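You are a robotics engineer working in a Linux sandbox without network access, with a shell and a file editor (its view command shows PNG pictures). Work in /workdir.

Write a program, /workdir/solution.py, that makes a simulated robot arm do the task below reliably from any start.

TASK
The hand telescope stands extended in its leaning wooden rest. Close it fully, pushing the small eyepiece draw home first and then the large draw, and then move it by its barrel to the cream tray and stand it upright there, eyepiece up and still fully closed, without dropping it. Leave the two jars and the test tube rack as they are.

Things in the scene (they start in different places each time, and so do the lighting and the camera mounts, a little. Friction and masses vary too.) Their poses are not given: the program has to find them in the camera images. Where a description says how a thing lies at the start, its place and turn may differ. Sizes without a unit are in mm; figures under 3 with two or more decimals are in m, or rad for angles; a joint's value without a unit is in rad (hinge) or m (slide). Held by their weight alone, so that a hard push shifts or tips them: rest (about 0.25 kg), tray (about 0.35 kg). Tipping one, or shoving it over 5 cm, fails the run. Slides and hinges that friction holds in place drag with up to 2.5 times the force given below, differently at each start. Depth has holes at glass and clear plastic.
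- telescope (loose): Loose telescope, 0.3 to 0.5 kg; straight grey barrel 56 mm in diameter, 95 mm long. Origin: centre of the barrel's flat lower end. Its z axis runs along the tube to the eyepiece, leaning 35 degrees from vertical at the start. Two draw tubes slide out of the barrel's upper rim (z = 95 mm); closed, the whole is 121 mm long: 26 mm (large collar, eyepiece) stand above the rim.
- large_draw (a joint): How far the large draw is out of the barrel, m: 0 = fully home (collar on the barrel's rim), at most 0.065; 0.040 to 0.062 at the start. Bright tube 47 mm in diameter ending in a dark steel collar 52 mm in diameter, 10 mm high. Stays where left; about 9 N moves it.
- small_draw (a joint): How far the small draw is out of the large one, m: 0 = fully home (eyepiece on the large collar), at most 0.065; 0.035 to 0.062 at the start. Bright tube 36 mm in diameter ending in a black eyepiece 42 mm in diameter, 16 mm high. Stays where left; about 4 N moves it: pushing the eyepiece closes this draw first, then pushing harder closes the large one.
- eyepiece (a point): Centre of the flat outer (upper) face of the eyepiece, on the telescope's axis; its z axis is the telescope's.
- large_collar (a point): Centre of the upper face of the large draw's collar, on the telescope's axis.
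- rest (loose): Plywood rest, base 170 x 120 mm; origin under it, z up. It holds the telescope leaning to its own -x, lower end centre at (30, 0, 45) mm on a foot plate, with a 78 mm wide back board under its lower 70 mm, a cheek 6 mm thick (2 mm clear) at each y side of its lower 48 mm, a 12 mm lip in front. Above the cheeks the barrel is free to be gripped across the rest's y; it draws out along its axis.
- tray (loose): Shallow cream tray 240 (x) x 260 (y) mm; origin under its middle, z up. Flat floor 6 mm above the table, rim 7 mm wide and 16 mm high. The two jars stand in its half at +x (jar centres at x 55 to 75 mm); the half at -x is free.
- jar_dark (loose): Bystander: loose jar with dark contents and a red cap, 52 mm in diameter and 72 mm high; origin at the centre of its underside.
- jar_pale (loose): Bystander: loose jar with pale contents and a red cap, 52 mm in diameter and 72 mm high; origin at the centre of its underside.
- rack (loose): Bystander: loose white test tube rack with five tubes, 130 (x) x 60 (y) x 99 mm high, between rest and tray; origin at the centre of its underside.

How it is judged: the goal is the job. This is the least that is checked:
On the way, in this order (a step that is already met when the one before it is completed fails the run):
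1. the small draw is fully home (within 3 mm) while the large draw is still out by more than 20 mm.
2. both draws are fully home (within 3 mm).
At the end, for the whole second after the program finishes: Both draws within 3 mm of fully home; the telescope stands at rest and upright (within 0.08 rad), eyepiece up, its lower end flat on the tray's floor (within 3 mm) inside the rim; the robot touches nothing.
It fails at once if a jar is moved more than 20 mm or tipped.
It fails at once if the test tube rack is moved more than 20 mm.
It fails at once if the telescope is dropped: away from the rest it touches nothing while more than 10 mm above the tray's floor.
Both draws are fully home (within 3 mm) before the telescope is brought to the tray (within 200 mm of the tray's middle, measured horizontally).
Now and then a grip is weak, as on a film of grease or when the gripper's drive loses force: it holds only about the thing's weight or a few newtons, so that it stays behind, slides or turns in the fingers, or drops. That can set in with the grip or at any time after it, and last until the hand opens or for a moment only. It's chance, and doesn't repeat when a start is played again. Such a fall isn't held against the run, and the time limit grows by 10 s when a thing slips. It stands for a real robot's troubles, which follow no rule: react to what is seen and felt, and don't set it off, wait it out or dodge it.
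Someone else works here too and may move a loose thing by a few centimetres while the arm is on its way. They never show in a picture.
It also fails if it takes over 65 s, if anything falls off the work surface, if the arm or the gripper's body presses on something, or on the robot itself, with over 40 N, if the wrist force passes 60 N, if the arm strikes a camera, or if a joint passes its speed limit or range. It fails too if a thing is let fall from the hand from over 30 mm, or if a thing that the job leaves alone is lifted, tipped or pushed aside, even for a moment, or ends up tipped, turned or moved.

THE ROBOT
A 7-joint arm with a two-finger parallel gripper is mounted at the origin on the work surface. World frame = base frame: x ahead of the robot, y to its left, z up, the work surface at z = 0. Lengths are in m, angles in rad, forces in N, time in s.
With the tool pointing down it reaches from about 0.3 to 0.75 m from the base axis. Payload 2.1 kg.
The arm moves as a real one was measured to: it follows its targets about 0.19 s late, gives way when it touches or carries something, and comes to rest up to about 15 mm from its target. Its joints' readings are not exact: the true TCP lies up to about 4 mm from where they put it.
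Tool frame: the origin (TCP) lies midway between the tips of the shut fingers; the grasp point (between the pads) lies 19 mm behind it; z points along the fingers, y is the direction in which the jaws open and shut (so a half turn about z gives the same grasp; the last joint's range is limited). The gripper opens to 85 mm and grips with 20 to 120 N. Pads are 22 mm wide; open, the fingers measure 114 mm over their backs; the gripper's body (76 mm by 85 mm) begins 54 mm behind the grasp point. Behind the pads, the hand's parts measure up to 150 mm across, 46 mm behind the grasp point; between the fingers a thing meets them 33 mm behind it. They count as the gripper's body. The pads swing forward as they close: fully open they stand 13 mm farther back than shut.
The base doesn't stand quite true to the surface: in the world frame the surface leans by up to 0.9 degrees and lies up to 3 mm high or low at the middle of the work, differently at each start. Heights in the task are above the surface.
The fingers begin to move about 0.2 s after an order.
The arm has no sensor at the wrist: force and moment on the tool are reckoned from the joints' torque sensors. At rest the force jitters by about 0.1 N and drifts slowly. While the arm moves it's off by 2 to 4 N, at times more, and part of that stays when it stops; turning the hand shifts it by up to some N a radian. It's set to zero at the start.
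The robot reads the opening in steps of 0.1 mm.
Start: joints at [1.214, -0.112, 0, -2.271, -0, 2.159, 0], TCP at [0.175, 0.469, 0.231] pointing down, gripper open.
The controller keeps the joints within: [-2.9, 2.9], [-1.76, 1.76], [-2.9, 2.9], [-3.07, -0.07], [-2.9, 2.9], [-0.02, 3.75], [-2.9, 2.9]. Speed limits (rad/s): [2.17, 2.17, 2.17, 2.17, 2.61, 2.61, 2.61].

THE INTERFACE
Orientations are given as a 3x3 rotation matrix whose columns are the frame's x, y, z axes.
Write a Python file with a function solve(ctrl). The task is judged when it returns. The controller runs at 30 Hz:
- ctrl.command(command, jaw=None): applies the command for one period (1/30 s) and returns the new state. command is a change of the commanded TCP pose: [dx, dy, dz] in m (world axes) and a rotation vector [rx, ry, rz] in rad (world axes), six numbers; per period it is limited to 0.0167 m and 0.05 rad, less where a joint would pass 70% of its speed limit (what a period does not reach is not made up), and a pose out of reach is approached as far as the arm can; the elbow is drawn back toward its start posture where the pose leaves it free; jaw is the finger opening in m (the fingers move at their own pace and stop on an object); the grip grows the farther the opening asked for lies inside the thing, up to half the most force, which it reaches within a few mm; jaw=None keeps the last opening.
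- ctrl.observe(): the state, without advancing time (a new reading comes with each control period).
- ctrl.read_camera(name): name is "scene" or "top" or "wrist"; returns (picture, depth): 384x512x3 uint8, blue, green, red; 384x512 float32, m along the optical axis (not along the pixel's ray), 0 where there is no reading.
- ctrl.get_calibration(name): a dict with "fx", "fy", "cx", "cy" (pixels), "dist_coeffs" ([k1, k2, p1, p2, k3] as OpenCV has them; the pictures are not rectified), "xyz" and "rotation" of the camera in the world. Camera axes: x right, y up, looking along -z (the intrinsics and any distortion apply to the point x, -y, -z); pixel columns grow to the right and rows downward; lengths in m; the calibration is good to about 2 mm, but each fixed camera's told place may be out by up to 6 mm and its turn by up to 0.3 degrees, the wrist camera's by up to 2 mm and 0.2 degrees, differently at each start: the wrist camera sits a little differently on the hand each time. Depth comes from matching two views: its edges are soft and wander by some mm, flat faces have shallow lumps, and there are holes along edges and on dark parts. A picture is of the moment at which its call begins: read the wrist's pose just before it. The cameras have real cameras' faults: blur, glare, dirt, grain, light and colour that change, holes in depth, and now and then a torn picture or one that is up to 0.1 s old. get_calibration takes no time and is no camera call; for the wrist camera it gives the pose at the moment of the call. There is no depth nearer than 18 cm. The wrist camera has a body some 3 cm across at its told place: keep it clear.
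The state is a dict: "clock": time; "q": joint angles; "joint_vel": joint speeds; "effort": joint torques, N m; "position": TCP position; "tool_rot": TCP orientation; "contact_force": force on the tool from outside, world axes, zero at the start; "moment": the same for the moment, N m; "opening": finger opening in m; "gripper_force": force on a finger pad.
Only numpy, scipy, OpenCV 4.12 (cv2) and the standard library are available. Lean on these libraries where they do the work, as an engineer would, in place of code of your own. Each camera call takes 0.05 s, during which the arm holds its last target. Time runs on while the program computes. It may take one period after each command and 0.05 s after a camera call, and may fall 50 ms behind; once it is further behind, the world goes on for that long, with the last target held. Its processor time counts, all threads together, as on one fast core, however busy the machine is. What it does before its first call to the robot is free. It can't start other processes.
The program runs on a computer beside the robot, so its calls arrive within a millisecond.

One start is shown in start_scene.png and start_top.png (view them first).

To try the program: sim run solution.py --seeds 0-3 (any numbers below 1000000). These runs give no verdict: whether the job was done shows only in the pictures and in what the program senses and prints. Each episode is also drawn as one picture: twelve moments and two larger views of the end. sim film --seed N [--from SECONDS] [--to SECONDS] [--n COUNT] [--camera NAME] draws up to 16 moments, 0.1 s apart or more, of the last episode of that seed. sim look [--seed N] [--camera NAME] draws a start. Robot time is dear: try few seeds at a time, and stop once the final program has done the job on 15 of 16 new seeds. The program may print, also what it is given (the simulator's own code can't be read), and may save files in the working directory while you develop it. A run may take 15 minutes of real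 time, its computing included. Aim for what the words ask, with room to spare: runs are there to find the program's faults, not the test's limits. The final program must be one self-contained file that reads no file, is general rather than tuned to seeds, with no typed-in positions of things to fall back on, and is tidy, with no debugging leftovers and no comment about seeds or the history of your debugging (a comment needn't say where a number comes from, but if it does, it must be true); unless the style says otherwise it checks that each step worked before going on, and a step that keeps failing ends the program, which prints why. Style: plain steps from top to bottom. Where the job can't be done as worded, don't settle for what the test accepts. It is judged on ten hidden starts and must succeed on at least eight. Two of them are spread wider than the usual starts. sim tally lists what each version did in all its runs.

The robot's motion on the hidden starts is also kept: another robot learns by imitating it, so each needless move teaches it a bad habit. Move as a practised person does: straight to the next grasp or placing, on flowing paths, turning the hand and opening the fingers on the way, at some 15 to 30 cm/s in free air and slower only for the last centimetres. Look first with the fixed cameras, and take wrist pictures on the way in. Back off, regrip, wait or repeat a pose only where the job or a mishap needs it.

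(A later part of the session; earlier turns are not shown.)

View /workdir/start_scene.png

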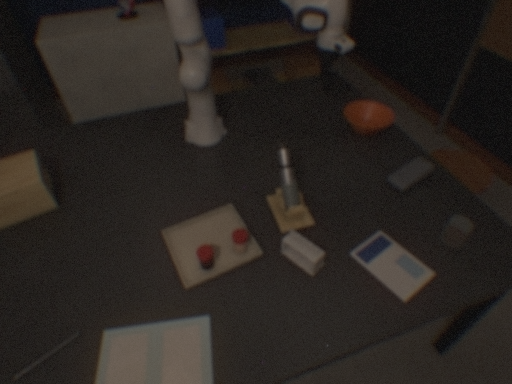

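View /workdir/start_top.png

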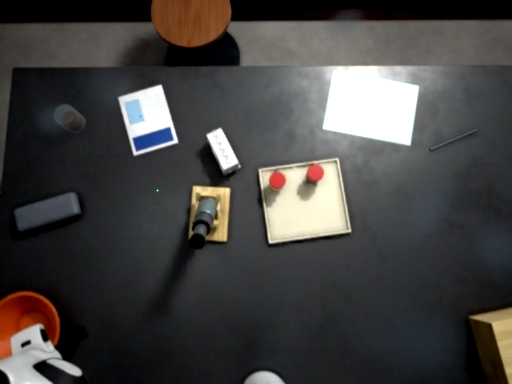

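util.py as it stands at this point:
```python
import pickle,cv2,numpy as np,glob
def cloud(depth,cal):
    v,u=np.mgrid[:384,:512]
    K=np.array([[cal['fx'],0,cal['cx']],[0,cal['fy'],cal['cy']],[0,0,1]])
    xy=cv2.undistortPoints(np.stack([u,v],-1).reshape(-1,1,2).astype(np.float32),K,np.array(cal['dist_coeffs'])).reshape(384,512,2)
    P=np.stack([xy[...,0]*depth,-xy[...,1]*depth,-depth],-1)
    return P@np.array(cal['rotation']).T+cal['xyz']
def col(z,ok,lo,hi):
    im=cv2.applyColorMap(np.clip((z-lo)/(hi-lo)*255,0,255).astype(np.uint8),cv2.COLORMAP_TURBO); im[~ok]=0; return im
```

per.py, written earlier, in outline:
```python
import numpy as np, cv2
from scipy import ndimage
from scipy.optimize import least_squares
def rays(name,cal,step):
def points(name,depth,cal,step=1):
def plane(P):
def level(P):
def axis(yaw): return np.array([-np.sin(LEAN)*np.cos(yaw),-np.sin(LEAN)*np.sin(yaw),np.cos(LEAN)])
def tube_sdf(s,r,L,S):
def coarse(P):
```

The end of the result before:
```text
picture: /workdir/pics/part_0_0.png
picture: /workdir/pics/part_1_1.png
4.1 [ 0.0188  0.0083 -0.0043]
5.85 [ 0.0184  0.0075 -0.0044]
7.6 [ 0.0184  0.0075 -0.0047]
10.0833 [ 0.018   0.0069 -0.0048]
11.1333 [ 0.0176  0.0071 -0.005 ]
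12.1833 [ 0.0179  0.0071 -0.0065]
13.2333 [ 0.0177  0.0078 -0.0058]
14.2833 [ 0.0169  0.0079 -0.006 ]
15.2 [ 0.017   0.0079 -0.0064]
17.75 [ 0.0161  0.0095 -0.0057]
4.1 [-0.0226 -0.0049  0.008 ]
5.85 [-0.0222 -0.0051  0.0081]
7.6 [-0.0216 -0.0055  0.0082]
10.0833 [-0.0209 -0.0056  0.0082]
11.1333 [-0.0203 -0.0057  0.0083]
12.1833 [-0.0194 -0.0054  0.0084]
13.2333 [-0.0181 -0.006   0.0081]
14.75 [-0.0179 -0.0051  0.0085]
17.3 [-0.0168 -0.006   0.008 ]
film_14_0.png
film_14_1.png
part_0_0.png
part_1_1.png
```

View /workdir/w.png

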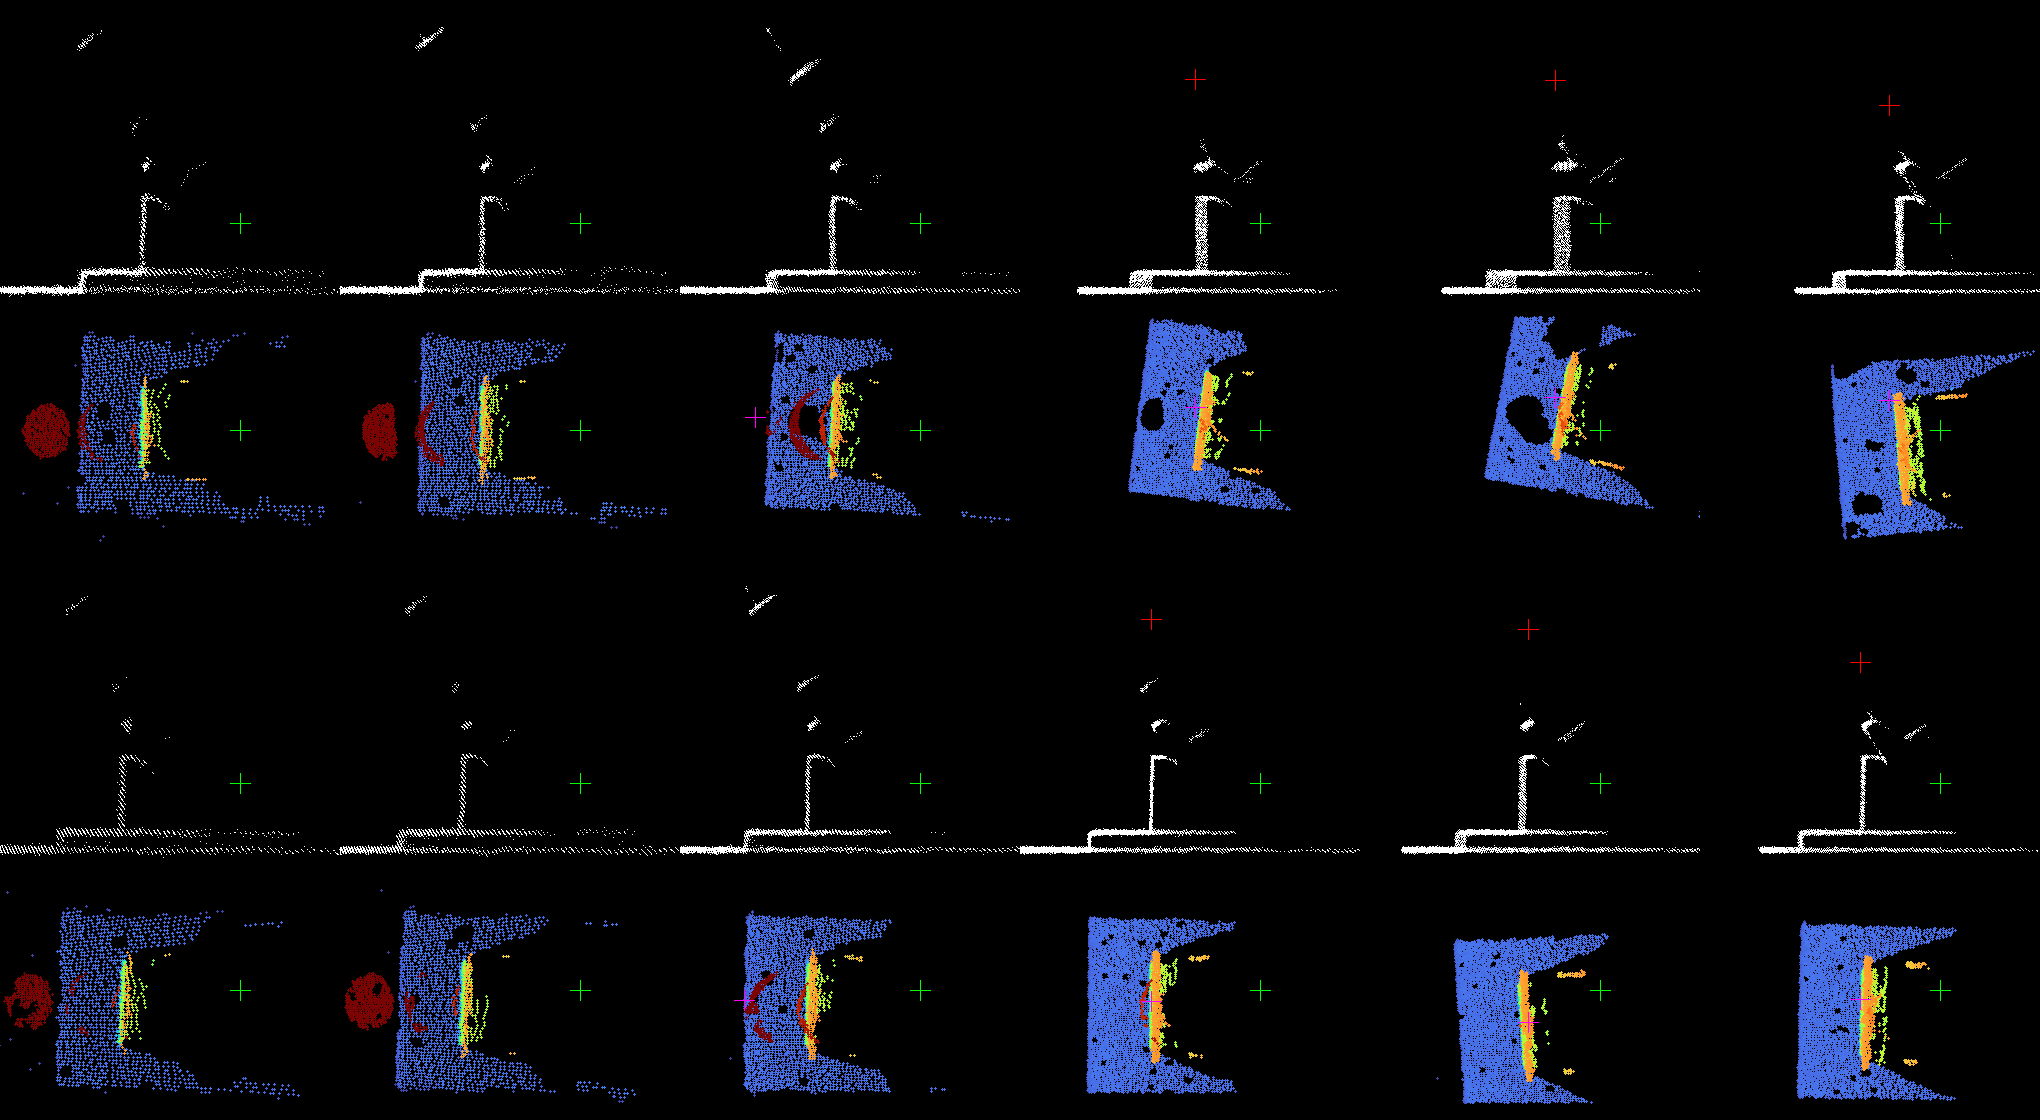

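```bash
cd /workdir; cat > kin.py <<'E'
import numpy as np
from scipy.spatial.transform import Rotation as Rot
DH=[(0,.333,0),(0,0,-1),(0,.316,1),(.0825,0,1),(-.0825,.384,-1),(0,0,1),(.088,0,1)]
def fk(q,tool=.107+.1628):
    T=np.eye(4);O=[];Z=[]
    for (a,d,s),t in zip(DH,q):
        ca,sa=(1,0) if s==0 else (0,s); c,n=np.cos(t),np.sin(t)
        T=T@np.array([[c,-n,0,a],[n*ca,c*ca,-sa,-sa*d],[n*sa,c*sa,ca,ca*d],[0,0,0,1]]);O.append(T[:3,3]);Z.append(T[:3,2])
    p=T[:3,3]+T[:3,2]*tool;O=np.array(O);Z=np.array(Z)
    return p,T[:3,:3],np.vstack([np.cross(Z,p-O).T,Z.T]),O
E
cat > t4.py <<'E'
from util import *; from kin import *
from scipy.optimize import least_squares
np.set_printoptions(precision=3,suppress=True,linewidth=200)
for f in ['data/e1_664.pkl','data/e1_543.pkl']:
    p,log,fr=pickle.load(open(f,'rb'))
    for i in (0,60,200):
        s=log[i][0]; P,R,J,_=fk(s['q']); print(R.T@(s['position']-P),Rot.from_matrix(R.T@s['tool_rot']).as_rotvec())
    q0=log[0][0]['q']
    for i in range(0,len(log),30): print(log[i][0]['clock'].__round__(1),log[i][0]['q'])
    t=np.array([l[0]['clock'] for l in log]); X=np.array([l[0]['position'] for l in log]); C=np.array([l[1] for l in log])
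    for g in (0.005,0.01,0.02,0.05,0.1):
        q=q0.copy(); out=[]
        for i in range(200):
            for k in range(1):
                P,R,J,_=fk(q); e=np.r_[log[i][1]-P,Rot.from_matrix(log[i][2]@R.T).as_rotvec()]; Ji=np.linalg.pinv(J)
                q=q+Ji@e+(np.eye(7)-Ji@J)@(q0-q)*g
            if i in(119,199): out.append(q)
        print(g,*out)
    print('real',log[119][0]['q'],log[199][0]['q'])
    a=log[-1][2][:,2]
    for i in range(120,150): print('%.3f %.1f %.1f'%(t[i],(C[i]-C[119])@a*1000,(X[i]-X[119])@a*1000),end=' | ')
    print()
E
python3 t4.py
```

```text
[-0.    -0.     0.011] [ 0.  0. -0.]
[-0.    -0.     0.011] [ 0. -0.  0.]
[-0.    -0.     0.011] [ 0. -0.  0.]
0.1 [ 1.214 -0.109 -0.    -2.272 -0.     2.159 -0.   ]
1.1 [ 1.13  -0.14  -0.01  -2.277 -0.144  2.169  0.355]
2.1 [ 0.916 -0.102 -0.01  -2.165 -0.501  2.106  1.259]
3.1 [ 0.85   0.14  -0.073 -1.822 -0.612  1.892  1.779]
4.2 [ 0.85   0.156 -0.079 -1.8   -0.612  1.883  1.796]
5.2 [ 0.841  0.202 -0.124 -1.836 -0.626  1.949  1.804]
6.2 [ 0.841  0.202 -0.128 -1.841 -0.627  1.959  1.805]
7.2 [ 0.822  0.233 -0.152 -1.878 -0.643  2.036  1.813]
8.4 [ 0.822  0.233 -0.156 -1.878 -0.643  2.038  1.813]
9.4 [ 0.822  0.239 -0.162 -1.87  -0.643  2.045  1.813]
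10.4 [ 0.807  0.275 -0.183 -1.87  -0.657  2.108  1.813]
11.5 [ 0.784  0.325 -0.208 -1.886 -0.672  2.186  1.813]
12.5 [ 0.762  0.383 -0.234 -1.891 -0.686  2.263  1.818]
13.6 [ 0.746  0.433 -0.262 -1.891 -0.7    2.334  1.824]
14.6 [ 0.739  0.461 -0.292 -1.869 -0.718  2.383  1.824]
15.8 [ 0.738  0.473 -0.302 -1.857 -0.721  2.396  1.824]
16.8 [ 0.739  0.473 -0.303 -1.857 -0.721  2.396  1.824]
0.005 [ 0.932  0.17  -0.177 -1.797 -0.617  1.891  1.804] [ 0.942  0.242 -0.301 -1.901 -0.633  2.099  1.813]
0.01 [ 0.977  0.172 -0.226 -1.798 -0.608  1.895  1.799] [ 1.014  0.248 -0.379 -1.903 -0.613  2.109  1.801]
0.02 [ 1.038  0.174 -0.292 -1.799 -0.597  1.901  1.792] [ 1.081  0.255 -0.452 -1.905 -0.592  2.118  1.788]
0.05 [ 1.109  0.178 -0.369 -1.8   -0.583  1.907  1.784] [ 1.126  0.261 -0.503 -1.906 -0.577  2.124  1.779]
0.1 [ 1.129  0.18  -0.391 -1.801 -0.579  1.909  1.782] [ 1.143  0.263 -0.52  -1.907 -0.571  2.127  1.776]
real [ 0.85   0.156 -0.079 -1.8   -0.612  1.883  1.796] [ 0.822  0.233 -0.152 -1.878 -0.643  2.035  1.813]
4.183 0.3 0.0 | 4.217 1.3 0.1 | 4.250 2.8 0.1 | 4.283 4.8 0.1 | 4.317 7.2 0.3 | 4.350 9.9 0.5 | 4.383 13.0 0.9 | 4.417 16.2 1.6 | 4.450 19.7 2.6 | 4.483 23.2 4.0 | 4.517 26.8 5.6 | 4.550 30.3 7.6 | 4.583 33.8 10.1 | 4.617 37.0 12.8 | 4.650 40.1 15.8 | 4.683 42.8 19.1 | 4.717 45.2 22.5 | 4.750 47.2 26.0 | 4.783 48.7 29.6 | 4.817 49.7 33.0 | 4.850 50.0 36.2 | 4.883 50.0 39.2 | 4.917 50.0 41.7 | 4.950 50.0 43.9 | 4.983 50.0 45.5 | 5.017 50.0 46.7 | 5.050 50.0 47.2 | 5.083 50.0 47.5 | 5.117 50.0 47.5 | 5.150 50.0 47.5 | 
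[ 0.    -0.     0.011] [ 0.  0. -0.]
[ 0.    -0.     0.011] [ 0.  0. -0.]
[ 0.    -0.     0.011] [ 0.  0. -0.]
0.1 [ 1.214 -0.109 -0.    -2.272  0.     2.159 -0.   ]
1.1 [ 1.063 -0.581 -0.121 -2.674 -0.087  2.178 -0.094]
2.1 [ 0.365 -1.256 -0.857 -2.722 -0.49   1.92  -0.876]
3.1 [ 0.736 -0.847 -1.463 -1.924 -0.257  1.923 -1.343]
4.2 [ 0.765 -0.787 -1.509 -1.881 -0.191  1.911 -1.39 ]
5.2 [ 0.809 -0.759 -1.567 -1.955 -0.167  1.997 -1.407]
6.2 [ 0.81  -0.731 -1.579 -1.962 -0.139  2.011 -1.428]
7.2 [ 0.859 -0.724 -1.628 -2.016 -0.133  2.097 -1.432]
8.4 [ 0.866 -0.716 -1.638 -2.015 -0.125  2.101 -1.439]
9.4 [ 0.882 -0.716 -1.648 -2.002 -0.125  2.101 -1.439]
10.4 [ 0.937 -0.716 -1.696 -2.025 -0.125  2.172 -1.439]
11.5 [ 1.017 -0.716 -1.765 -2.064 -0.125  2.263 -1.439]
12.5 [ 1.098 -0.737 -1.829 -2.086 -0.147  2.343 -1.429]
13.6 [ 1.185 -0.772 -1.895 -2.1   -0.181  2.425 -1.403]
14.6 [ 1.236 -0.786 -1.915 -2.087 -0.194  2.483 -1.376]
15.7 [ 1.233 -0.789 -1.912 -2.087 -0.194  2.483 -1.374]
16.7 [ 1.225 -0.802 -1.924 -2.098 -0.21   2.483 -1.374]
0.005 [ 0.82  -1.078 -1.407 -1.862 -0.493  1.826 -1.187] [ 0.875 -1.07  -1.525 -2.008 -0.531  2.037 -1.166]
0.01 [ 0.813 -1.044 -1.421 -1.865 -0.458  1.84  -1.21 ] [ 0.872 -1.032 -1.539 -2.011 -0.489  2.054 -1.194]
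0.02 [ 0.807 -1.011 -1.433 -1.868 -0.426  1.852 -1.232] [ 0.871 -1.009 -1.546 -2.014 -0.464  2.064 -1.211]
0.05 [ 0.806 -1.004 -1.436 -1.869 -0.418  1.855 -1.237] [ 0.87  -0.999 -1.549 -2.014 -0.454  2.068 -1.217]
0.1 [ 0.807 -1.011 -1.434 -1.868 -0.425  1.853 -1.232] [ 0.87  -0.996 -1.551 -2.015 -0.45   2.069 -1.22 ]
real [ 0.765 -0.79  -1.507 -1.882 -0.195  1.911 -1.387] [ 0.859 -0.729 -1.627 -2.016 -0.138  2.096 -1.429]
4.183 0.3 0.0 | 4.217 1.3 0.0 | 4.250 2.8 0.0 | 4.283 4.8 0.1 | 4.317 7.2 0.1 | 4.350 9.9 0.1 | 4.383 13.0 0.2 | 4.417 16.2 0.5 | 4.450 19.7 1.0 | 4.483 23.2 2.0 | 4.517 26.8 3.5 | 4.550 30.3 5.4 | 4.583 33.8 7.8 | 4.617 37.0 10.6 | 4.650 40.1 13.8 | 4.683 42.8 17.3 | 4.717 45.2 20.9 | 4.750 47.2 24.6 | 4.783 48.7 28.3 | 4.817 49.7 31.9 | 4.850 50.0 35.2 | 4.883 50.0 38.1 | 4.917 50.0 40.7 | 4.950 50.0 42.8 | 4.983 50.0 44.3 | 5.017 50.0 45.3 | 5.050 50.0 45.9 | 5.083 50.0 46.1 | 5.117 50.0 46.1 | 5.150 50.0 46.0 |
```

```bash
cd /workdir; cat > t5.py <<'E'
from util import *; from per import *
import time
np.set_printoptions(precision=1,suppress=True,linewidth=200)
sn,cs=np.sin(LEAN),np.cos(LEAN)
def box(Q,lo,hi):
    d=np.maximum(np.array(lo)-Q,Q-np.array(hi)); return np.linalg.norm(np.maximum(d,0),axis=1)+np.minimum(d.max(1),0)
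def local(P,p):
    c,s=np.cos(p[2]),np.sin(p[2]); return (P-[p[0],p[1],0])@np.array([[c,-s,0],[s,c,0],[0,0,1]])
def sdf(P,p,g):
    Q=local(P,p); T=(Q-[0,0,.045])@np.array([[cs,0,-sn],[0,1,0],[sn,0,cs]]); T[:,1]=abs(T[:,1])
    return np.min([tube_sdf(T[:,2],np.hypot(T[:,0],T[:,1]),p[3],p[4]),box(Q,(-.115,-.06,0),(.055,.06,g[0])),box(Q,(g[1],-g[2],0),(-.045,g[2],g[3])),box(T,(g[4],-1,-.008),(-.028,.039,.07)),box(T,(-.028,.03,0),(g[5],.036,.048))],0)
g=np.array([.012,-.072,.03,.062,-.036,.01])
allQ=[]
for f in ['data/e1_664.pkl','data/e1_543.pkl']:
    p0,log,fr=pickle.load(open(f,'rb'))
    for x in [x for x in fr if x[0]=='wrist']:
        D=x[4]; cal=x[1]; P=(rays('wrist',cal,1)[D>0]*D[D>0,None])@cal['rotation'].T+cal['xyz']; P=P[(abs(P[:,0]-p0[0])<.3)&(abs(P[:,1]-p0[1])<.3)]
        P,pl=level(P); Q=local(P,p0); P=P[(abs(Q[:,1])<.09)&(Q[:,0]>-.2)&(Q[:,0]<.08)&(Q[:,2]>.006)]
        f_=least_squares(lambda p:sdf(P,p,g),p0,loss='soft_l1',f_scale=.001,x_scale=[1,1,8,1,1],bounds=([-2,-2,-4,0,0],[2,2,4,.065,.065]))
        print('%.1f'%x[2]['clock'],f_.x*1000,len(P),np.percentile(abs(f_.fun),[50,90])*1000)
        allQ.append(local(P,f_.x))
Q=np.vstack(allQ); Q=Q[Q[:,2]<.125]
T=(Q-[0,0,.045])@np.array([[cs,0,-sn],[0,1,0],[sn,0,cs]])
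def h(a,b,m):
    H=np.histogram2d(-b[m],a[m],bins=(560,720),range=((-.125,.015) if b.min()>0 else (-.07,.07),(-.12,.06)))[0]; return np.clip(np.log1p(H)*70,0,255).astype(np.uint8)
cv2.imwrite('w.png',np.vstack([np.hstack([h(Q[:,0],Q[:,2],Q[:,2]>0),h(Q[:,0],Q[:,1],Q[:,2]>.016)]),np.hstack([h(T[:,0],T[:,2]-.04,Q[:,2]>.016),h(Q[:,1],Q[:,2],Q[:,2]>0)])]))
E
python3 t5.py
```

View /workdir/w.png

```text
4.1 [ 668.   170.  -826.2   55.8   52.6] 3154 [0.9 2.5]
5.8 [ 667.2  170.6 -829.    55.5   52.7] 3974 [0.9 2.4]
7.6 [ 667.1  171.4 -818.2   55.4   51. ] 3869 [1.  2.4]
10.1 [ 667.5  170.4 -839.6   55.3   50.6] 4370 [1.  2.3]
11.1 [ 672.5  164.9 -874.    51.6   50.6] 4859 [1.  2.7]
12.2 [ 673.6  163.1 -900.5   52.5   50.6] 5890 [0.9 2.7]
13.2 [ 672.6  163.6 -900.1   52.5   50.6] 6611 [0.8 2.2]
14.3 [ 674.7  174.5 -949.1   52.5   50.6] 7221 [1.3 9.1]
15.2 [  697.8   144.1 -1015.2    52.5    50.6] 6980 [0.8 2.2]
17.8 [ 668.6  152.7 -750.3   52.5   50.6] 7785 [1.3 9. ]
4.1 [ 544.9 -305.7  648.6   51.    61. ] 3054 [0.8 2.1]
5.8 [ 544.4 -304.9  661.1   62.8   65. ] 3979 [0.8 2.1]
7.6 [ 545.1 -304.9  655.5   51.2   60.9] 4106 [0.7 1.8]
10.1 [ 545.1 -304.   666.9   51.1   60.6] 4381 [0.7 1.8]
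11.1 [ 547.4 -303.   686.4   51.1   60.6] 4966 [0.7 1.8]
12.2 [ 548.8 -302.3  684.7   50.7   60.6] 5555 [0.7 1.7]
13.2 [ 549.3 -301.3  686.    50.7   60.6] 7199 [0.7 1.7]
14.8 [ 513.6 -300.1 2339.9   50.7   60.6] 7512 [1.2 6.7]
17.3 [ 546.9 -306.1  667.2   50.7   60.6] 8114 [1.1 9. ]
```

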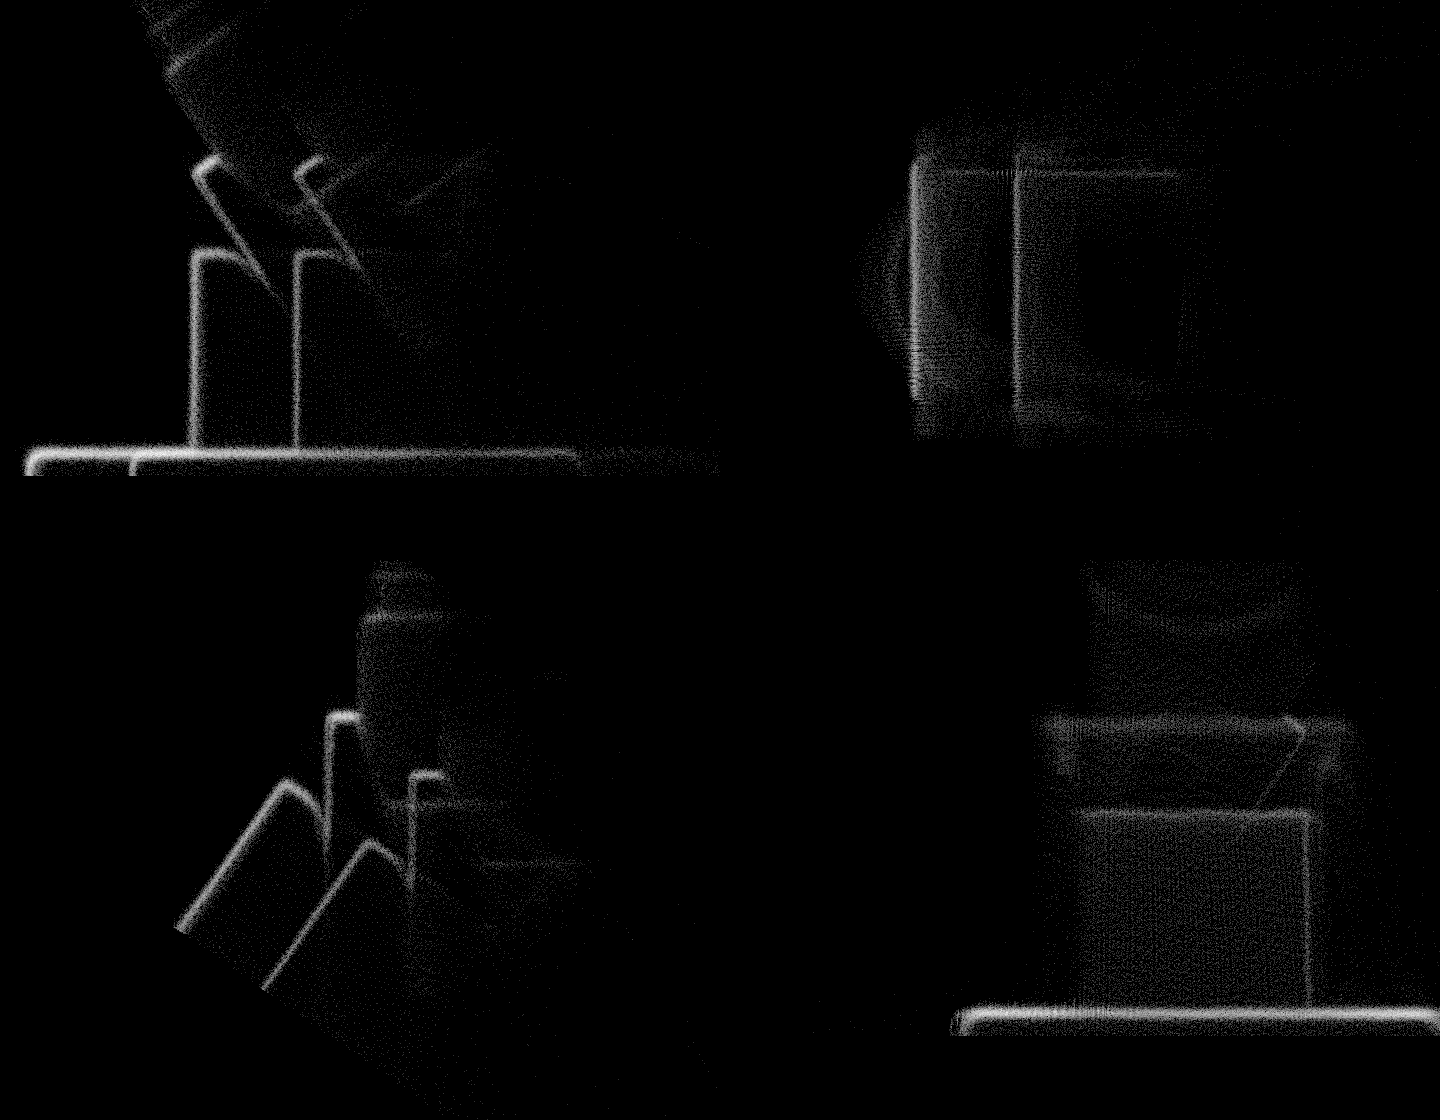

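```bash
cd /workdir; sim film --seed 0 --from 9.6 --to 13.6 --n 12 --camera scene; cat > t6.py <<'E'
from util import *; from per import *
sn,cs=np.sin(LEAN),np.cos(LEAN)
for f,p in [('data/e1_664.pkl',[.668,.170,-.826]),('data/e1_543.pkl',[.545,-.305,.655])]:
    p0,log,fr=pickle.load(open(f,'rb')); a=axis(p[2])
    for x in [x for x in fr if x[0]=='wrist'][:8]:
        P,pl=level(points('wrist',x[4],x[1])); d=P-[p[0],p[1],.045]; s=d@a; r=np.linalg.norm(d-s[:,None]*a,axis=1); s=s[(r<.034)&(s>.08)]
        h,e=np.histogram(s,np.arange(.08,.26,.004))
        print('%.1f tcp %.0f'%(x[2]['clock'],(x[2]['position']-[p[0],p[1],.045])@a*1000),[(round(e[i]*1000+2),int(h[i])) for i in range(len(h)) if h[i]>20])
    F=np.array([l[0]['contact_force']@a for l in log]); S=np.array([(l[0]['position']-[p[0],p[1],.045])@a for l in log])*1000
    for lo in range(250,110,-10): m=(S<lo)&(S>lo-10)&(np.arange(len(S))<420); print(lo,'%.1f'%F[m].mean(),end=' | ')
    print()
E
python3 t6.py
```

View /workdir/pics/part_0_0.png

```text
picture: /workdir/pics/part_2_0.png
4.1 tcp 344 [(162, 67), (230, 480)]
5.8 tcp 297 [(162, 135), (230, 550)]
7.6 tcp 257 [(94, 22), (98, 45), (162, 200)]
10.1 tcp 235 [(94, 29), (98, 32), (158, 57), (162, 194)]
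11.1 tcp 204 [(90, 38), (94, 47), (130, 243)]
12.2 tcp 164 [(90, 48), (94, 28), (98, 49), (102, 287)]
13.2 tcp 124 []
14.3 tcp 111 []
250 -3.3 | 240 3.2 | 230 6.9 | 220 7.3 | 210 5.4 | 200 5.7 | 190 6.5 | 180 5.2 | 170 6.0 | 160 7.5 | 150 6.9 | 140 6.7 | 130 9.8 | 120 18.8 | 
4.1 tcp 343 [(234, 351)]
5.8 tcp 298 [(154, 29), (158, 45), (230, 37), (234, 641)]
7.6 tcp 258 [(94, 24), (98, 21), (154, 39), (158, 71), (234, 106)]
10.1 tcp 234 [(94, 44), (98, 22), (154, 74), (158, 59)]
11.1 tcp 204 [(94, 77), (154, 202)]
12.2 tcp 167 [(94, 88)]
13.2 tcp 128 [(90, 27), (94, 32)]
14.8 tcp 107 []
250 1.3 | 240 5.7 | 230 6.5 | 220 6.6 | 210 6.0 | 200 7.1 | 190 6.9 | 180 7.8 | 170 10.3 | 160 11.2 | 150 10.0 | 140 10.0 | 130 10.0 | 120 20.4 |
```

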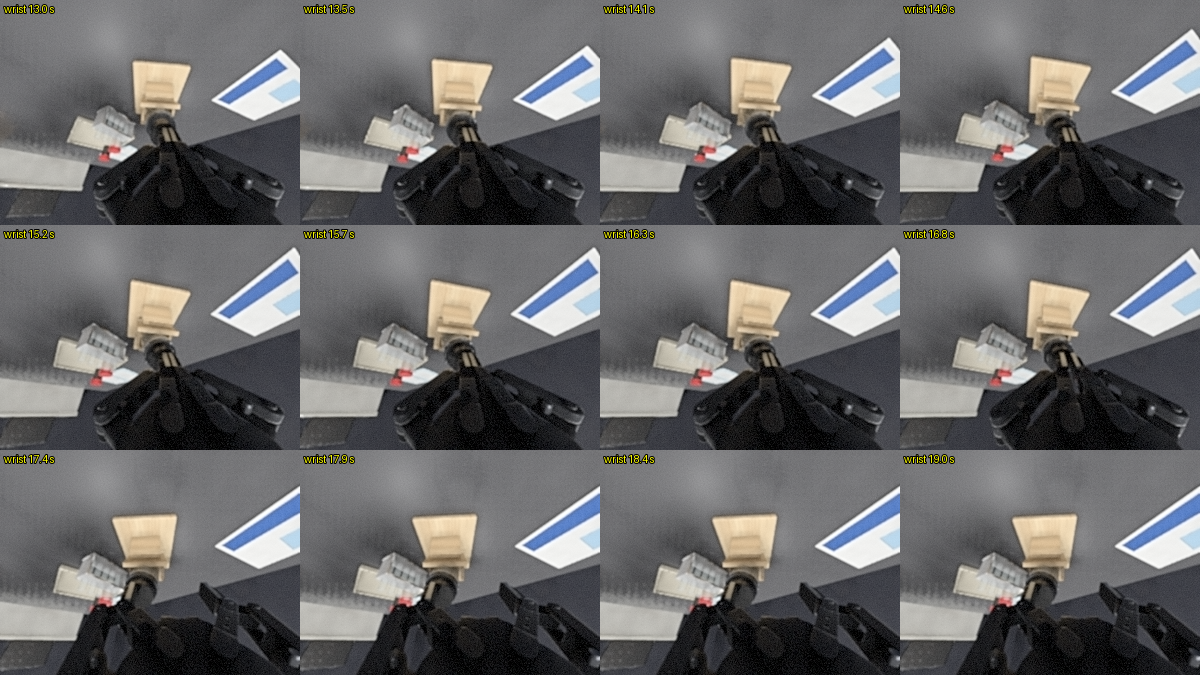

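```bash
cd /workdir; cat > solution.py <<'E'
"""Close the hand telescope in its rest, then stand it on the tray."""
from collections import deque, namedtuple

import cv2
import numpy as np
from scipy import ndimage
from scipy.optimize import least_squares
from scipy.spatial.transform import Rotation

cv2.setNumThreads(0)

PERIOD = 1 / 30
UP = np.array([0.0, 0.0, 1.0])
LEAN = np.radians(35)
FOOT_HEIGHT = 0.045
CLOSED = 0.121
BARREL = 0.056
TRAY_FLOOR = 0.006
GRIP_AT = 0.069
JAW_OPEN, JAW_GRIP = 0.085, 0.046


class Failure(Exception):
    pass


def norm(v):
    return float(np.linalg.norm(v))


def limit(v, most):
    return v * min(1.0, most / max(norm(v), 1e-9))


def across(v, axis):
    return v - (v @ axis) * axis


def about_z(angle):
    return Rotation.from_rotvec(angle * UP).as_matrix()


# ---------------------------------------------------------------- motion

class Arm:
    """Moves a smooth reference pose and trims the target so that the soft arm follows it."""

    LAG = 0.095

    def __init__(self, ctrl):
        self.ctrl = ctrl
        self.state = ctrl.observe()
        self.history = deque([self.state], maxlen=30)
        self.trim = np.zeros(6)
        self.jaw = None
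        self.restart()
        self.sent_pos, self.sent_rot = self.pos, self.rot

    tcp = property(lambda self: self.state["position"])
    tool = property(lambda self: self.state["tool_rot"])
    clock = property(lambda self: self.state["clock"])
    opening = property(lambda self: self.state["opening"])

    def restart(self):
        self.pos, self.rot = self.tcp.copy(), Rotation.from_matrix(self.tool)
        self.twist = np.zeros(6)
        self.trail = np.zeros((2, 6))

    def force(self):
        return np.mean([s["contact_force"] for s in list(self.history)[-4:]], axis=0)

    def velocity(self):
        old = list(self.history)[-4:][0]
        return (self.tcp - old["position"]) / max(self.clock - old["clock"], PERIOD)

    def step(self, velocity=np.zeros(3), spin=np.zeros(3), soft_along=None, soft=False):
        state = self.ctrl.observe()
        paused = min(state["clock"] - self.clock, 0.1)
        self.trail[1] += (self.trail[0] - self.trail[1]) * (1 - np.exp(-paused / self.LAG))
        self.trail[0] *= np.exp(-paused / self.LAG)
        turned = (self.rot * Rotation.from_matrix(state["tool_rot"]).inv()).as_rotvec()
        error = np.r_[self.pos - state["position"], turned] - self.trail[1]
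        if soft:
            error[:] = 0
        elif soft_along is not None:
            error[:3] = across(error[:3], soft_along)
        dt = PERIOD + paused
        self.trim += np.r_[4.0 * error[:3], 2.0 * error[3:]] * dt
        self.trim = np.r_[limit(self.trim[:3], 0.04), limit(self.trim[3:], 0.12)]
        offset = self.trim + np.r_[1.0 * error[:3], 0.3 * error[3:]]

        self.twist[:3] += limit(velocity - self.twist[:3], 0.9 * dt)
        self.twist[3:] += limit(spin - self.twist[3:], 3.5 * dt)
        move = self.twist * dt
        self.pos = self.pos + move[:3]
        self.rot = Rotation.from_rotvec(move[3:]) * self.rot
        self.trail += move
        self.trail[0] *= np.exp(-PERIOD / self.LAG)
        self.trail[1] += (self.trail[0] - self.trail[1]) * (1 - np.exp(-PERIOD / self.LAG))

        shift = limit(self.pos + offset[:3] - self.sent_pos, 0.0166)
        turn = limit((Rotation.from_rotvec(offset[3:]) * self.rot * self.sent_rot.inv()).as_rotvec(), 0.049)
        self.sent_pos = self.sent_pos + shift
        self.sent_rot = Rotation.from_rotvec(turn) * self.sent_rot
        self.state = self.ctrl.command(np.r_[shift, turn], self.jaw)
        self.history.append(self.state)

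    def turn_to(self, tool):
        return (Rotation.from_matrix(tool) * self.rot.inv()).as_rotvec()

    def head_for(self, goal, tool, speed, beyond=0.0, around_base=False, **give):
        way = goal - self.pos
        if around_base:
            (r0, a0), (r1, a1) = [(np.hypot(*p[:2]), np.arctan2(p[1], p[0])) for p in (self.pos, goal)]
            way = about_z(a0) @ [r1 - r0, r0 * (a1 - a0), way[2]]
        turn = self.turn_to(tool)
        left = norm(way) + beyond
        speed = min(speed, np.sqrt(1.0 * left), 7.0 * left)
        duration = max(norm(way) / max(speed, 1e-6), norm(turn) / 1.1, PERIOD)
        self.step(way / duration, turn / max(0.85 * duration, 0.15), **give)
        return norm(goal - self.pos)


# ---------------------------------------------------------------- seeing

View = namedtuple("View", "points origin axes")
RAYS = {}


def look(ctrl, name):
    cal = ctrl.get_calibration(name)
    depth = ctrl.read_camera(name)[1]
    if name not in RAYS:
        pixels = np.mgrid[:384, :512][::-1].reshape(2, -1).T.astype(np.float32)
        matrix = np.array([[cal["fx"], 0, cal["cx"]], [0, cal["fy"], cal["cy"]], [0, 0, 1]])
        x, y = cv2.undistortPoints(pixels[:, None], matrix, np.asarray(cal["dist_coeffs"]))[:, 0].T
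        RAYS[name] = np.c_[x, -y, -np.ones_like(x)]
    depth = depth.ravel()
    points = (RAYS[name] * depth[:, None]) @ np.asarray(cal["rotation"], np.float32).T + np.float32(cal["xyz"])
    x, y, z = points.T
    points = points[(depth > 0) & (x > 0.15) & (x < 0.95) & (abs(y) < 0.6) & (z > -0.04)]
    low = points[::40]
    low = low[low[:, 2] < 0.04].astype(float)
    if len(low) < 100:
        return View(np.zeros((0, 3)), np.zeros(3), np.eye(3))
    terms, keep = np.c_[low[:, :2], np.ones(len(low))], slice(None)
    for band in (0.012, 0.006, 0.004, 0.004):
        plane = np.linalg.lstsq(terms[keep], low[keep, 2], rcond=None)[0]
        keep = abs(terms @ plane - low[:, 2]) < band
    axes = Rotation.from_rotvec([plane[1], -plane[0], 0]).as_matrix()
    origin = plane[2] * UP
    return View((points - np.float32(origin)) @ np.float32(axes), origin, axes)


def look_fixed(ctrl):
    return View(np.vstack([look(ctrl, name).points for name in ("top", "scene")]), np.zeros(3), np.eye(3))


def thin(points, most):
    return points[np.linspace(0, len(points) - 1, min(most, len(points))).astype(int)].astype(float)


def solid_distance(gaps):
    gaps = np.array(gaps)
    return np.sqrt((np.maximum(gaps, 0) ** 2).sum(0)) + np.minimum(gaps.max(0), 0)


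def telescope_distance(s, r, large=0.0, small=0.0):
    parts = ((0, 0.095, 0.028), (0, 0.095 + large, 0.0235), (0.095 + large, 0.105 + large, 0.026),
             (0, 0.105 + large + small, 0.018), (0.105 + large + small, CLOSED + large + small, 0.021))
    return np.min([solid_distance([np.maximum(lo - s, s - hi), r - radius]) for lo, hi, radius in parts], axis=0)


def rest_distance(points, pose):
    x, y, z = ((points - [pose[0], pose[1], 0]) @ about_z(pose[2])).T
    y = abs(y)
    n = x * np.cos(LEAN) + (z - FOOT_HEIGHT) * np.sin(LEAN)
    s = -x * np.sin(LEAN) + (z - FOOT_HEIGHT) * np.cos(LEAN)
    base = solid_distance([abs(x + 0.03) - 0.085, y - 0.06, z - 0.012])
    strut = solid_distance([np.maximum(-0.072 - x, x - 0.02), y - 0.03, z - 0.0615])
    board = solid_distance([abs(n + 0.032) - 0.004, y - 0.039, abs(s - 0.031) - 0.039])
    cheeks = solid_distance([abs(n + 0.009) - 0.019, abs(y - 0.033) - 0.003, abs(s - 0.024) - 0.024])
    return np.min([base, strut, board, cheeks, telescope_distance(s, np.hypot(n, y), *pose[3:])], axis=0)


class Scope(namedtuple("Scope", "foot axis side large small")):
    length = property(lambda self: CLOSED + self.large + self.small)
    tool = property(lambda self: np.c_[np.cross(self.axis, self.side), self.side, -self.axis])

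    def at(self, s):
        return self.foot + s * self.axis


def scope_in_rest(view, pose):
    axes = view.axes @ about_z(pose[2])
    foot = view.origin + view.axes @ [pose[0], pose[1], FOOT_HEIGHT]
    return Scope(foot, axes @ [-np.sin(LEAN), 0, np.cos(LEAN)], -axes[:, 1], *pose[3:])


def fit_rest(view, guess, noise, search=False):
    foot = (guess.foot - view.origin) @ view.axes
    pose = np.array([foot[0], foot[1], np.arctan2(guess.side[0], -guess.side[1]), guess.large, guess.small])
    raised = view.points[view.points[:, 2] > 0.006 + noise]
    x, y, z = ((raised - [foot[0], foot[1], 0]) @ about_z(pose[2])).T
    reach = 0.055 if search else 0.025
    near = (x > -0.15 - reach) & (x < 0.055 + reach) & (abs(y) < 0.06 + reach) & (z < 0.285)
    groups = [thin(raised[near & (z > lo) & (z <= hi)], 220) for lo, hi in ((0, 0.02), (0.02, 0.11), (0.11, 1))]
    points = np.vstack(groups)
    if len(points) < 150:
        return None
    if search:
        few = thin(np.vstack(groups[1:]), 70)
        shifts = np.mgrid[-5:6, -5:6, :1].reshape(3, -1).T * 0.01
        distance = rest_distance((few - shifts[:, None]).reshape(-1, 3), pose).reshape(len(shifts), -1)
        pose[:2] += shifts[np.minimum(abs(distance), 0.015).sum(1).argmin(), :2]
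    start = pose.copy()
    for scale in (4 * noise, 1.5 * noise):
        fit = least_squares(lambda p: np.r_[rest_distance(points, p), 0.1 * (p - start)[3:]], pose,
                            loss="cauchy", f_scale=scale, x_scale=[0.01, 0.01, 0.08, 0.01, 0.01],
                            ftol=3e-3, max_nfev=7)
        pose = fit.x
    pose[3:] = np.clip(pose[3:], 0, 0.065)
    good = np.mean(abs(fit.fun) < 3 * noise)
    print("   fit", np.round(pose * 1000, 1), "n", [len(g) for g in groups], "good %.2f" % good, search)
    if good < 0.7:
        return None if search else fit_rest(view, guess, noise, search=True)
    return scope_in_rest(view, pose)


def find_telescope(view, hand):
    points = view.points
    tall = points[(points[:, 2] > 0.115) & (points[:, 2] < 0.29)]
    tall = tall[np.linalg.norm(tall[:, :2] - hand[:2], axis=1) > 0.14]
    if len(tall) < 100:
        return None
    cells = np.floor(tall[:, :2] / 0.02).astype(int)
    grid = np.zeros(np.ptp(cells, axis=0) + 1)
    cells = tuple((cells - cells.min(0)).T)
    np.add.at(grid, cells, 1)
    labels = ndimage.label(grid > 3, np.ones((3, 3)))[0][cells]
    for label in np.argsort(-np.bincount(labels)[1:])[:3] + 1:
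        tube = tall[labels == label].astype(float)
        slope = np.polyfit(tube[:, 2], tube[:, :2], 1)[0]
        yaw = np.arctan2(-slope[1], -slope[0])
        centre = tube.mean(0)
        foot = centre + about_z(yaw)[:, 0] * ((centre[2] - FOOT_HEIGHT) * np.tan(LEAN) - 0.02)
        scope = fit_rest(view, scope_in_rest(view, [foot[0], foot[1], yaw, 0.05, 0.05]), 0.003)
        if scope:
            return scope
    return None


CELL = 0.005
CORNER = np.array([0.15, -0.6])


def height_map(points):
    cells = np.clip(((points[:, :2] - CORNER) / CELL).astype(int), 0, [159, 239]) @ [240, 1]
    count = np.bincount(cells, minlength=160 * 240).reshape(160, 240)
    total = np.bincount(cells, points[:, 2], minlength=160 * 240).reshape(160, 240)
    return np.float32(total / np.maximum(count, 1)), count > 0


def find_tray(view):
    points = view.points
    height, seen = height_map(points[points[:, 2] < 0.022])
    height = np.where(seen, height, cv2.blur(height, (7, 7)) / np.maximum(cv2.blur(np.float32(seen), (7, 7)), 0.01))
    grid = np.mgrid[-36:37, -36:37, :1].reshape(3, -1).T * CELL
    best = (0,)
    for yaw in np.radians(np.arange(-44, 45, 4)):
        x, y, _ = abs(grid @ about_z(yaw)).T
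        out = np.maximum(x - 0.12, y - 0.13).reshape(73, 73)
        shape = np.select([out > 0, out > -0.007], [0, 0.016], TRAY_FLOOR)
        score = cv2.matchTemplate(height, cv2.blur(np.float32(shape), (2, 2)), cv2.TM_CCOEFF_NORMED)
        cell = np.unravel_index(score.argmax(), score.shape)
        if score[cell] > best[0]:
            best = (score[cell], yaw, CORNER + (np.array(cell) + 37) * CELL)
    score, yaw, centre = best
    local = (points[(points[:, 2] > 0.05) & (points[:, 2] < 0.09)] - np.r_[centre, 0]) @ about_z(yaw)
    jars = local[(abs(local[:, :2]) < 0.115).all(1)]
    print("   tray", np.round(centre * 1000), round(yaw, 2), "score %.2f" % score, len(jars), jars.mean(0))
    if score < 0.4 or len(jars) < 40:
        return None
    return np.r_[centre, TRAY_FLOOR] + about_z(yaw) @ [-0.045, 0, 0]


# ---------------------------------------------------------------- steps

def reach_eyepiece(arm, scope):
    looked = arm.clock
    while True:
        far = arm.head_for(scope.at(scope.length + 0.115), scope.tool, 0.3, beyond=0.05, around_base=True)
        turn = norm(arm.turn_to(scope.tool))
        if far < 0.05 and turn < 0.2:
            break
    arm.jaw = 0.0
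    looked = 0
    while True:
        gap = (arm.tcp - scope.foot) @ scope.axis - scope.length
        aside = norm(across(arm.tcp - scope.foot, scope.axis))
        if gap < 0.012:
            return scope
        room = (arm.pos - scope.foot) @ scope.axis - scope.length - 2.0 * max(aside - 0.004, 0) - 0.5 * arm.opening
        speed = np.clip(2.0 * (room + 0.012), 0, 0.16) if aside > 0.005 or arm.opening > 0.01 else np.clip(2 * room, 0.06, 0.16)
        arm.step(limit(5.0 * across(scope.foot - arm.pos, scope.axis), 0.2) - speed * scope.axis, 5.0 * arm.turn_to(scope.tool))
        if arm.clock > looked + 0.3 and gap < 0.13 and aside < 0.06:
            print("  t %.2f gap %.0f aside %.1f" % (arm.clock, gap * 1000, aside * 1000))
            scope = fit_rest(look(arm.ctrl, "wrist"), scope, 0.001) or scope
            looked = arm.clock


def push_home(arm, scope):
    free_force, free_trim = arm.force(), arm.trim.copy()
    stalled_at, looked = None, arm.clock
    while True:
        s = (arm.tcp - scope.foot) @ scope.axis
        push = (arm.force() - free_force) @ scope.axis
        if s > CLOSED + 0.012 or arm.velocity() @ scope.axis < -0.035 or stalled_at is None:
            stalled_at = push
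        if push > stalled_at + 5 or push > 36 or s < CLOSED - 0.02:
            break
        arm.step(5.0 * across(scope.foot - arm.pos, scope.axis) - 0.07 * scope.axis, soft_along=scope.axis)
        if arm.clock > looked + 0.3 and s > 0.17:
            look(arm.ctrl, "wrist")
            looked = arm.clock
    print("  t %.2f stalled s %.1f push %.1f from %.1f" % (arm.clock, s * 1000, push, stalled_at))
    eyepiece = arm.tcp.copy()
    arm.restart()
    arm.trim = free_trim - np.r_[(free_trim[:3] @ scope.axis - 0.006) * scope.axis, 0, 0, 0]
    return eyepiece


def solve(ctrl):
    arm = Arm(ctrl)
    view = look_fixed(ctrl)
    scope = find_telescope(view, arm.tcp)
    spot = find_tray(view)
    arm.state = ctrl.observe()
    scope = reach_eyepiece(arm, scope)
    eyepiece = push_home(arm, scope)
    for i in range(8):
        if i == 2:
            arm.jaw = JAW_OPEN
        arm.step(soft=True)
    scope = fit_rest(look(ctrl, "wrist"), scope._replace(large=0, small=0), 0.001)
    d = eyepiece - scope.foot
    print("  t %.2f closed at %.1f aside" % (arm.clock, d @ scope.axis * 1000), d @ scope.tool * 1000)
    scope = scope._replace(foot=scope.foot + (d @ scope.axis - CLOSED) * scope.axis)
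    while arm.opening < 0.045:
        arm.head_for(scope.at(CLOSED + 0.004), scope.tool, 0.1)
    while norm(arm.tcp - scope.at(GRIP_AT)) > 0.004:
        arm.head_for(scope.at(GRIP_AT), scope.tool, 0.12)
    arm.jaw = JAW_GRIP
    for i in range(20):
        arm.head_for(scope.at(GRIP_AT), scope.tool, 0.12)
    print("  t %.2f grip" % arm.clock, arm.opening, arm.state["gripper_force"], (arm.tcp - scope.foot) @ scope.tool * 1000)
    while arm.head_for(scope.at(GRIP_AT + 0.065), scope.tool, 0.15, beyond=0.1) > 0.025:
        pass
    level = scope.side * [1, 1, 0] / np.hypot(*scope.side[:2])
    tool = np.c_[np.cross(UP, level), level, -UP]
    via = scope.at(GRIP_AT + 0.065) + 0.04 * UP
    while arm.head_for(via, scope.tool, 0.2, beyond=0.1) > 0.03:
        pass
    while arm.head_for(spot + 0.2 * UP, tool, 0.25, beyond=0.1) > 0.06:
        pass
    spot = find_tray(look_fixed(ctrl))
    look(ctrl, "wrist")
    while arm.head_for(spot + (GRIP_AT + 0.02) * UP, tool, 0.2, beyond=0.003) > 0.005:
        pass
    for i in range(5):
        arm.step(-0.05 * UP)
    free = arm.force()
    while (arm.force() - free)[2] < 7 and arm.pos[2] > 0.03:
        arm.step(-0.05 * UP, soft_along=UP)
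    print("  t %.2f down" % arm.clock, arm.opening, arm.tcp, arm.force() - free)
    arm.restart()
    arm.jaw = JAW_OPEN
    while arm.opening < 0.07:
        arm.step(soft=True)
    goal = arm.tcp + 0.09 * UP
    while arm.head_for(goal, tool, 0.2) > 0.002:
        pass
    for i in range(8):
        arm.step()
    look_fixed(ctrl)
    look(ctrl, "wrist")
E
cat > mkdev.sh <<'E'
#!/bin/bash
# solution + recorder (+ optional extra hook file) -> dev.py
cat solution.py rec.py $1 > dev.py
E
chmod +x mkdev.sh
cat > rec.py <<'E'

import pickle, traceback
class Rec:
    def __init__(s,c): s.c=c; s.log=[]; s.frames=[]; s.cal={}
    def observe(s): return s.c.observe()
    def command(s,cmd,jaw=None):
        st=s.c.command(cmd,jaw); s.log.append((st,np.array(cmd),jaw))
        if st['clock']>50: raise RuntimeError('dev timeout')
        return st
    def get_calibration(s,n): s.cal[n]=s.c.get_calibration(n); return s.cal[n]
    def read_camera(s,n):
        st=s.c.observe(); r=s.c.read_camera(n); s.frames.append((n,s.cal.get(n),st,r[0],r[1])); return r
_solve=solve
def solve(ctrl):
    np.set_printoptions(precision=3,suppress=True,linewidth=200)
    r=Rec(ctrl)
    try: _solve(r)
    except Exception: print(traceback.format_exc())
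    key='%06d'%(int(abs(r.frames[0][1]['xyz']@[1e7,3e7,7e7]))%1000000)
    print('key',key)
    pickle.dump((r.log,r.frames),open('/workdir/data/r%s.pkl'%key,'wb'))
E
cat > t7.py <<'E'
import pickle,glob,time,numpy as np, solution as S
np.set_printoptions(precision=3,suppress=True,linewidth=200)
class C:
    def __init__(s,o): s.o=o
    def get_calibration(s,n): return s.o[n]['cal']
    def read_camera(s,n): return s.o[n]['fr'][0]
for f in sorted(glob.glob('data/p*.pkl')):
    o=pickle.load(open(f,'rb')); t=time.process_time(); v=S.look_fixed(C(o)); t1=time.process_time(); S.find_telescope(v,o['state']['position']); t2=time.process_time(); S.find_tray(v); print(f,'%.3f %.3f %.3f'%(t1-t,t2-t1,time.process_time()-t2))
E
OMP_NUM_THREADS=1 python3 t7.py
```

```text
   fit [ 661.8  171.5 -878.2   53.1   51. ] n [220, 220, 220] good 0.90 False
   tray [ 660. -210.] 0.07 score 0.75 853 [0.066 0.001 0.071]
data/p00.pkl 0.052 0.015 0.029
   fit [ 485.7 -186.   446.6   51.7   56.6] n [220, 220, 220] good 0.91 False
   tray [485. 255.] -0.14 score 0.73 800 [ 0.072 -0.008  0.071]
data/p01.pkl 0.015 0.015 0.023
   fit [ 545.5 -294.4  649.6   51.6   61.5] n [220, 220, 220] good 0.91 False
   tray [590. 175.] -0.07 score 0.71 810 [ 0.063 -0.009  0.072]
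data/p02.pkl 0.013 0.012 0.031
   fit [ 500.6  107.9 -773.4   54.2   58.9] n [220, 220, 220] good 0.85 False
   tray [ 680. -175.] -0.14 score 0.74 956 [0.074 0.01  0.072]
data/p03.pkl 0.015 0.014 0.025
   fit [646.4 268.7 -32.4  54.2  51.7] n [220, 220, 220] good 0.91 False
   tray [ 605. -295.] -0.14 score 0.77 895 [0.068 0.018 0.072]
data/p04.pkl 0.015 0.026 0.029
   fit [ 502.5 -305.3 -647.2   58.2   39.7] n [220, 220, 220] good 0.90 False
   tray [485. 145.] -0.21 score 0.73 768 [0.07  0.009 0.072]
data/p05.pkl 0.018 0.018 0.036
   fit [ 592.5 -298.3 -730.3   52.9   50.6] n [220, 220, 220] good 0.94 False
   tray [520. 300.] 0.14 score 0.73 776 [0.063 0.008 0.072]
data/p06.pkl 0.022 0.018 0.027
   fit [ 705.7  128.4 -341.5   53.5   54.4] n [220, 220, 220] good 0.92 False
   tray [ 640. -275.] -0.07 score 0.78 947 [0.066 0.003 0.072]
data/p07.pkl 0.024 0.012 0.031
   fit [581.  293.7 286.5  52.4  56.1] n [220, 220, 220] good 0.94 False
   tray [ 640. -310.] -0.07 score 0.77 996 [ 0.062 -0.011  0.072]
data/p08.pkl 0.019 0.017 0.026
   fit [ 643.5 -109.2   92.2   56.6   62.5] n [220, 220, 220] good 0.90 False
   tray [585. 255.] 0.14 score 0.72 817 [ 0.061 -0.001  0.072]
data/p09.pkl 0.027 0.028 0.040
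   fit [ 673.9  175.7 -257.5   51.8   53.8] n [220, 220, 220] good 0.92 False
   tray [ 505. -315.] 0.14 score 0.75 889 [0.071 0.003 0.071]
data/p10.pkl 0.012 0.017 0.032
   fit [ 562.9  153.6 -896.8   50.1   48. ] n [220, 220, 220] good 0.92 False
   tray [ 650. -235.] -0.14 score 0.79 954 [0.07  0.002 0.072]
data/p11.pkl 0.018 0.021 0.025
```

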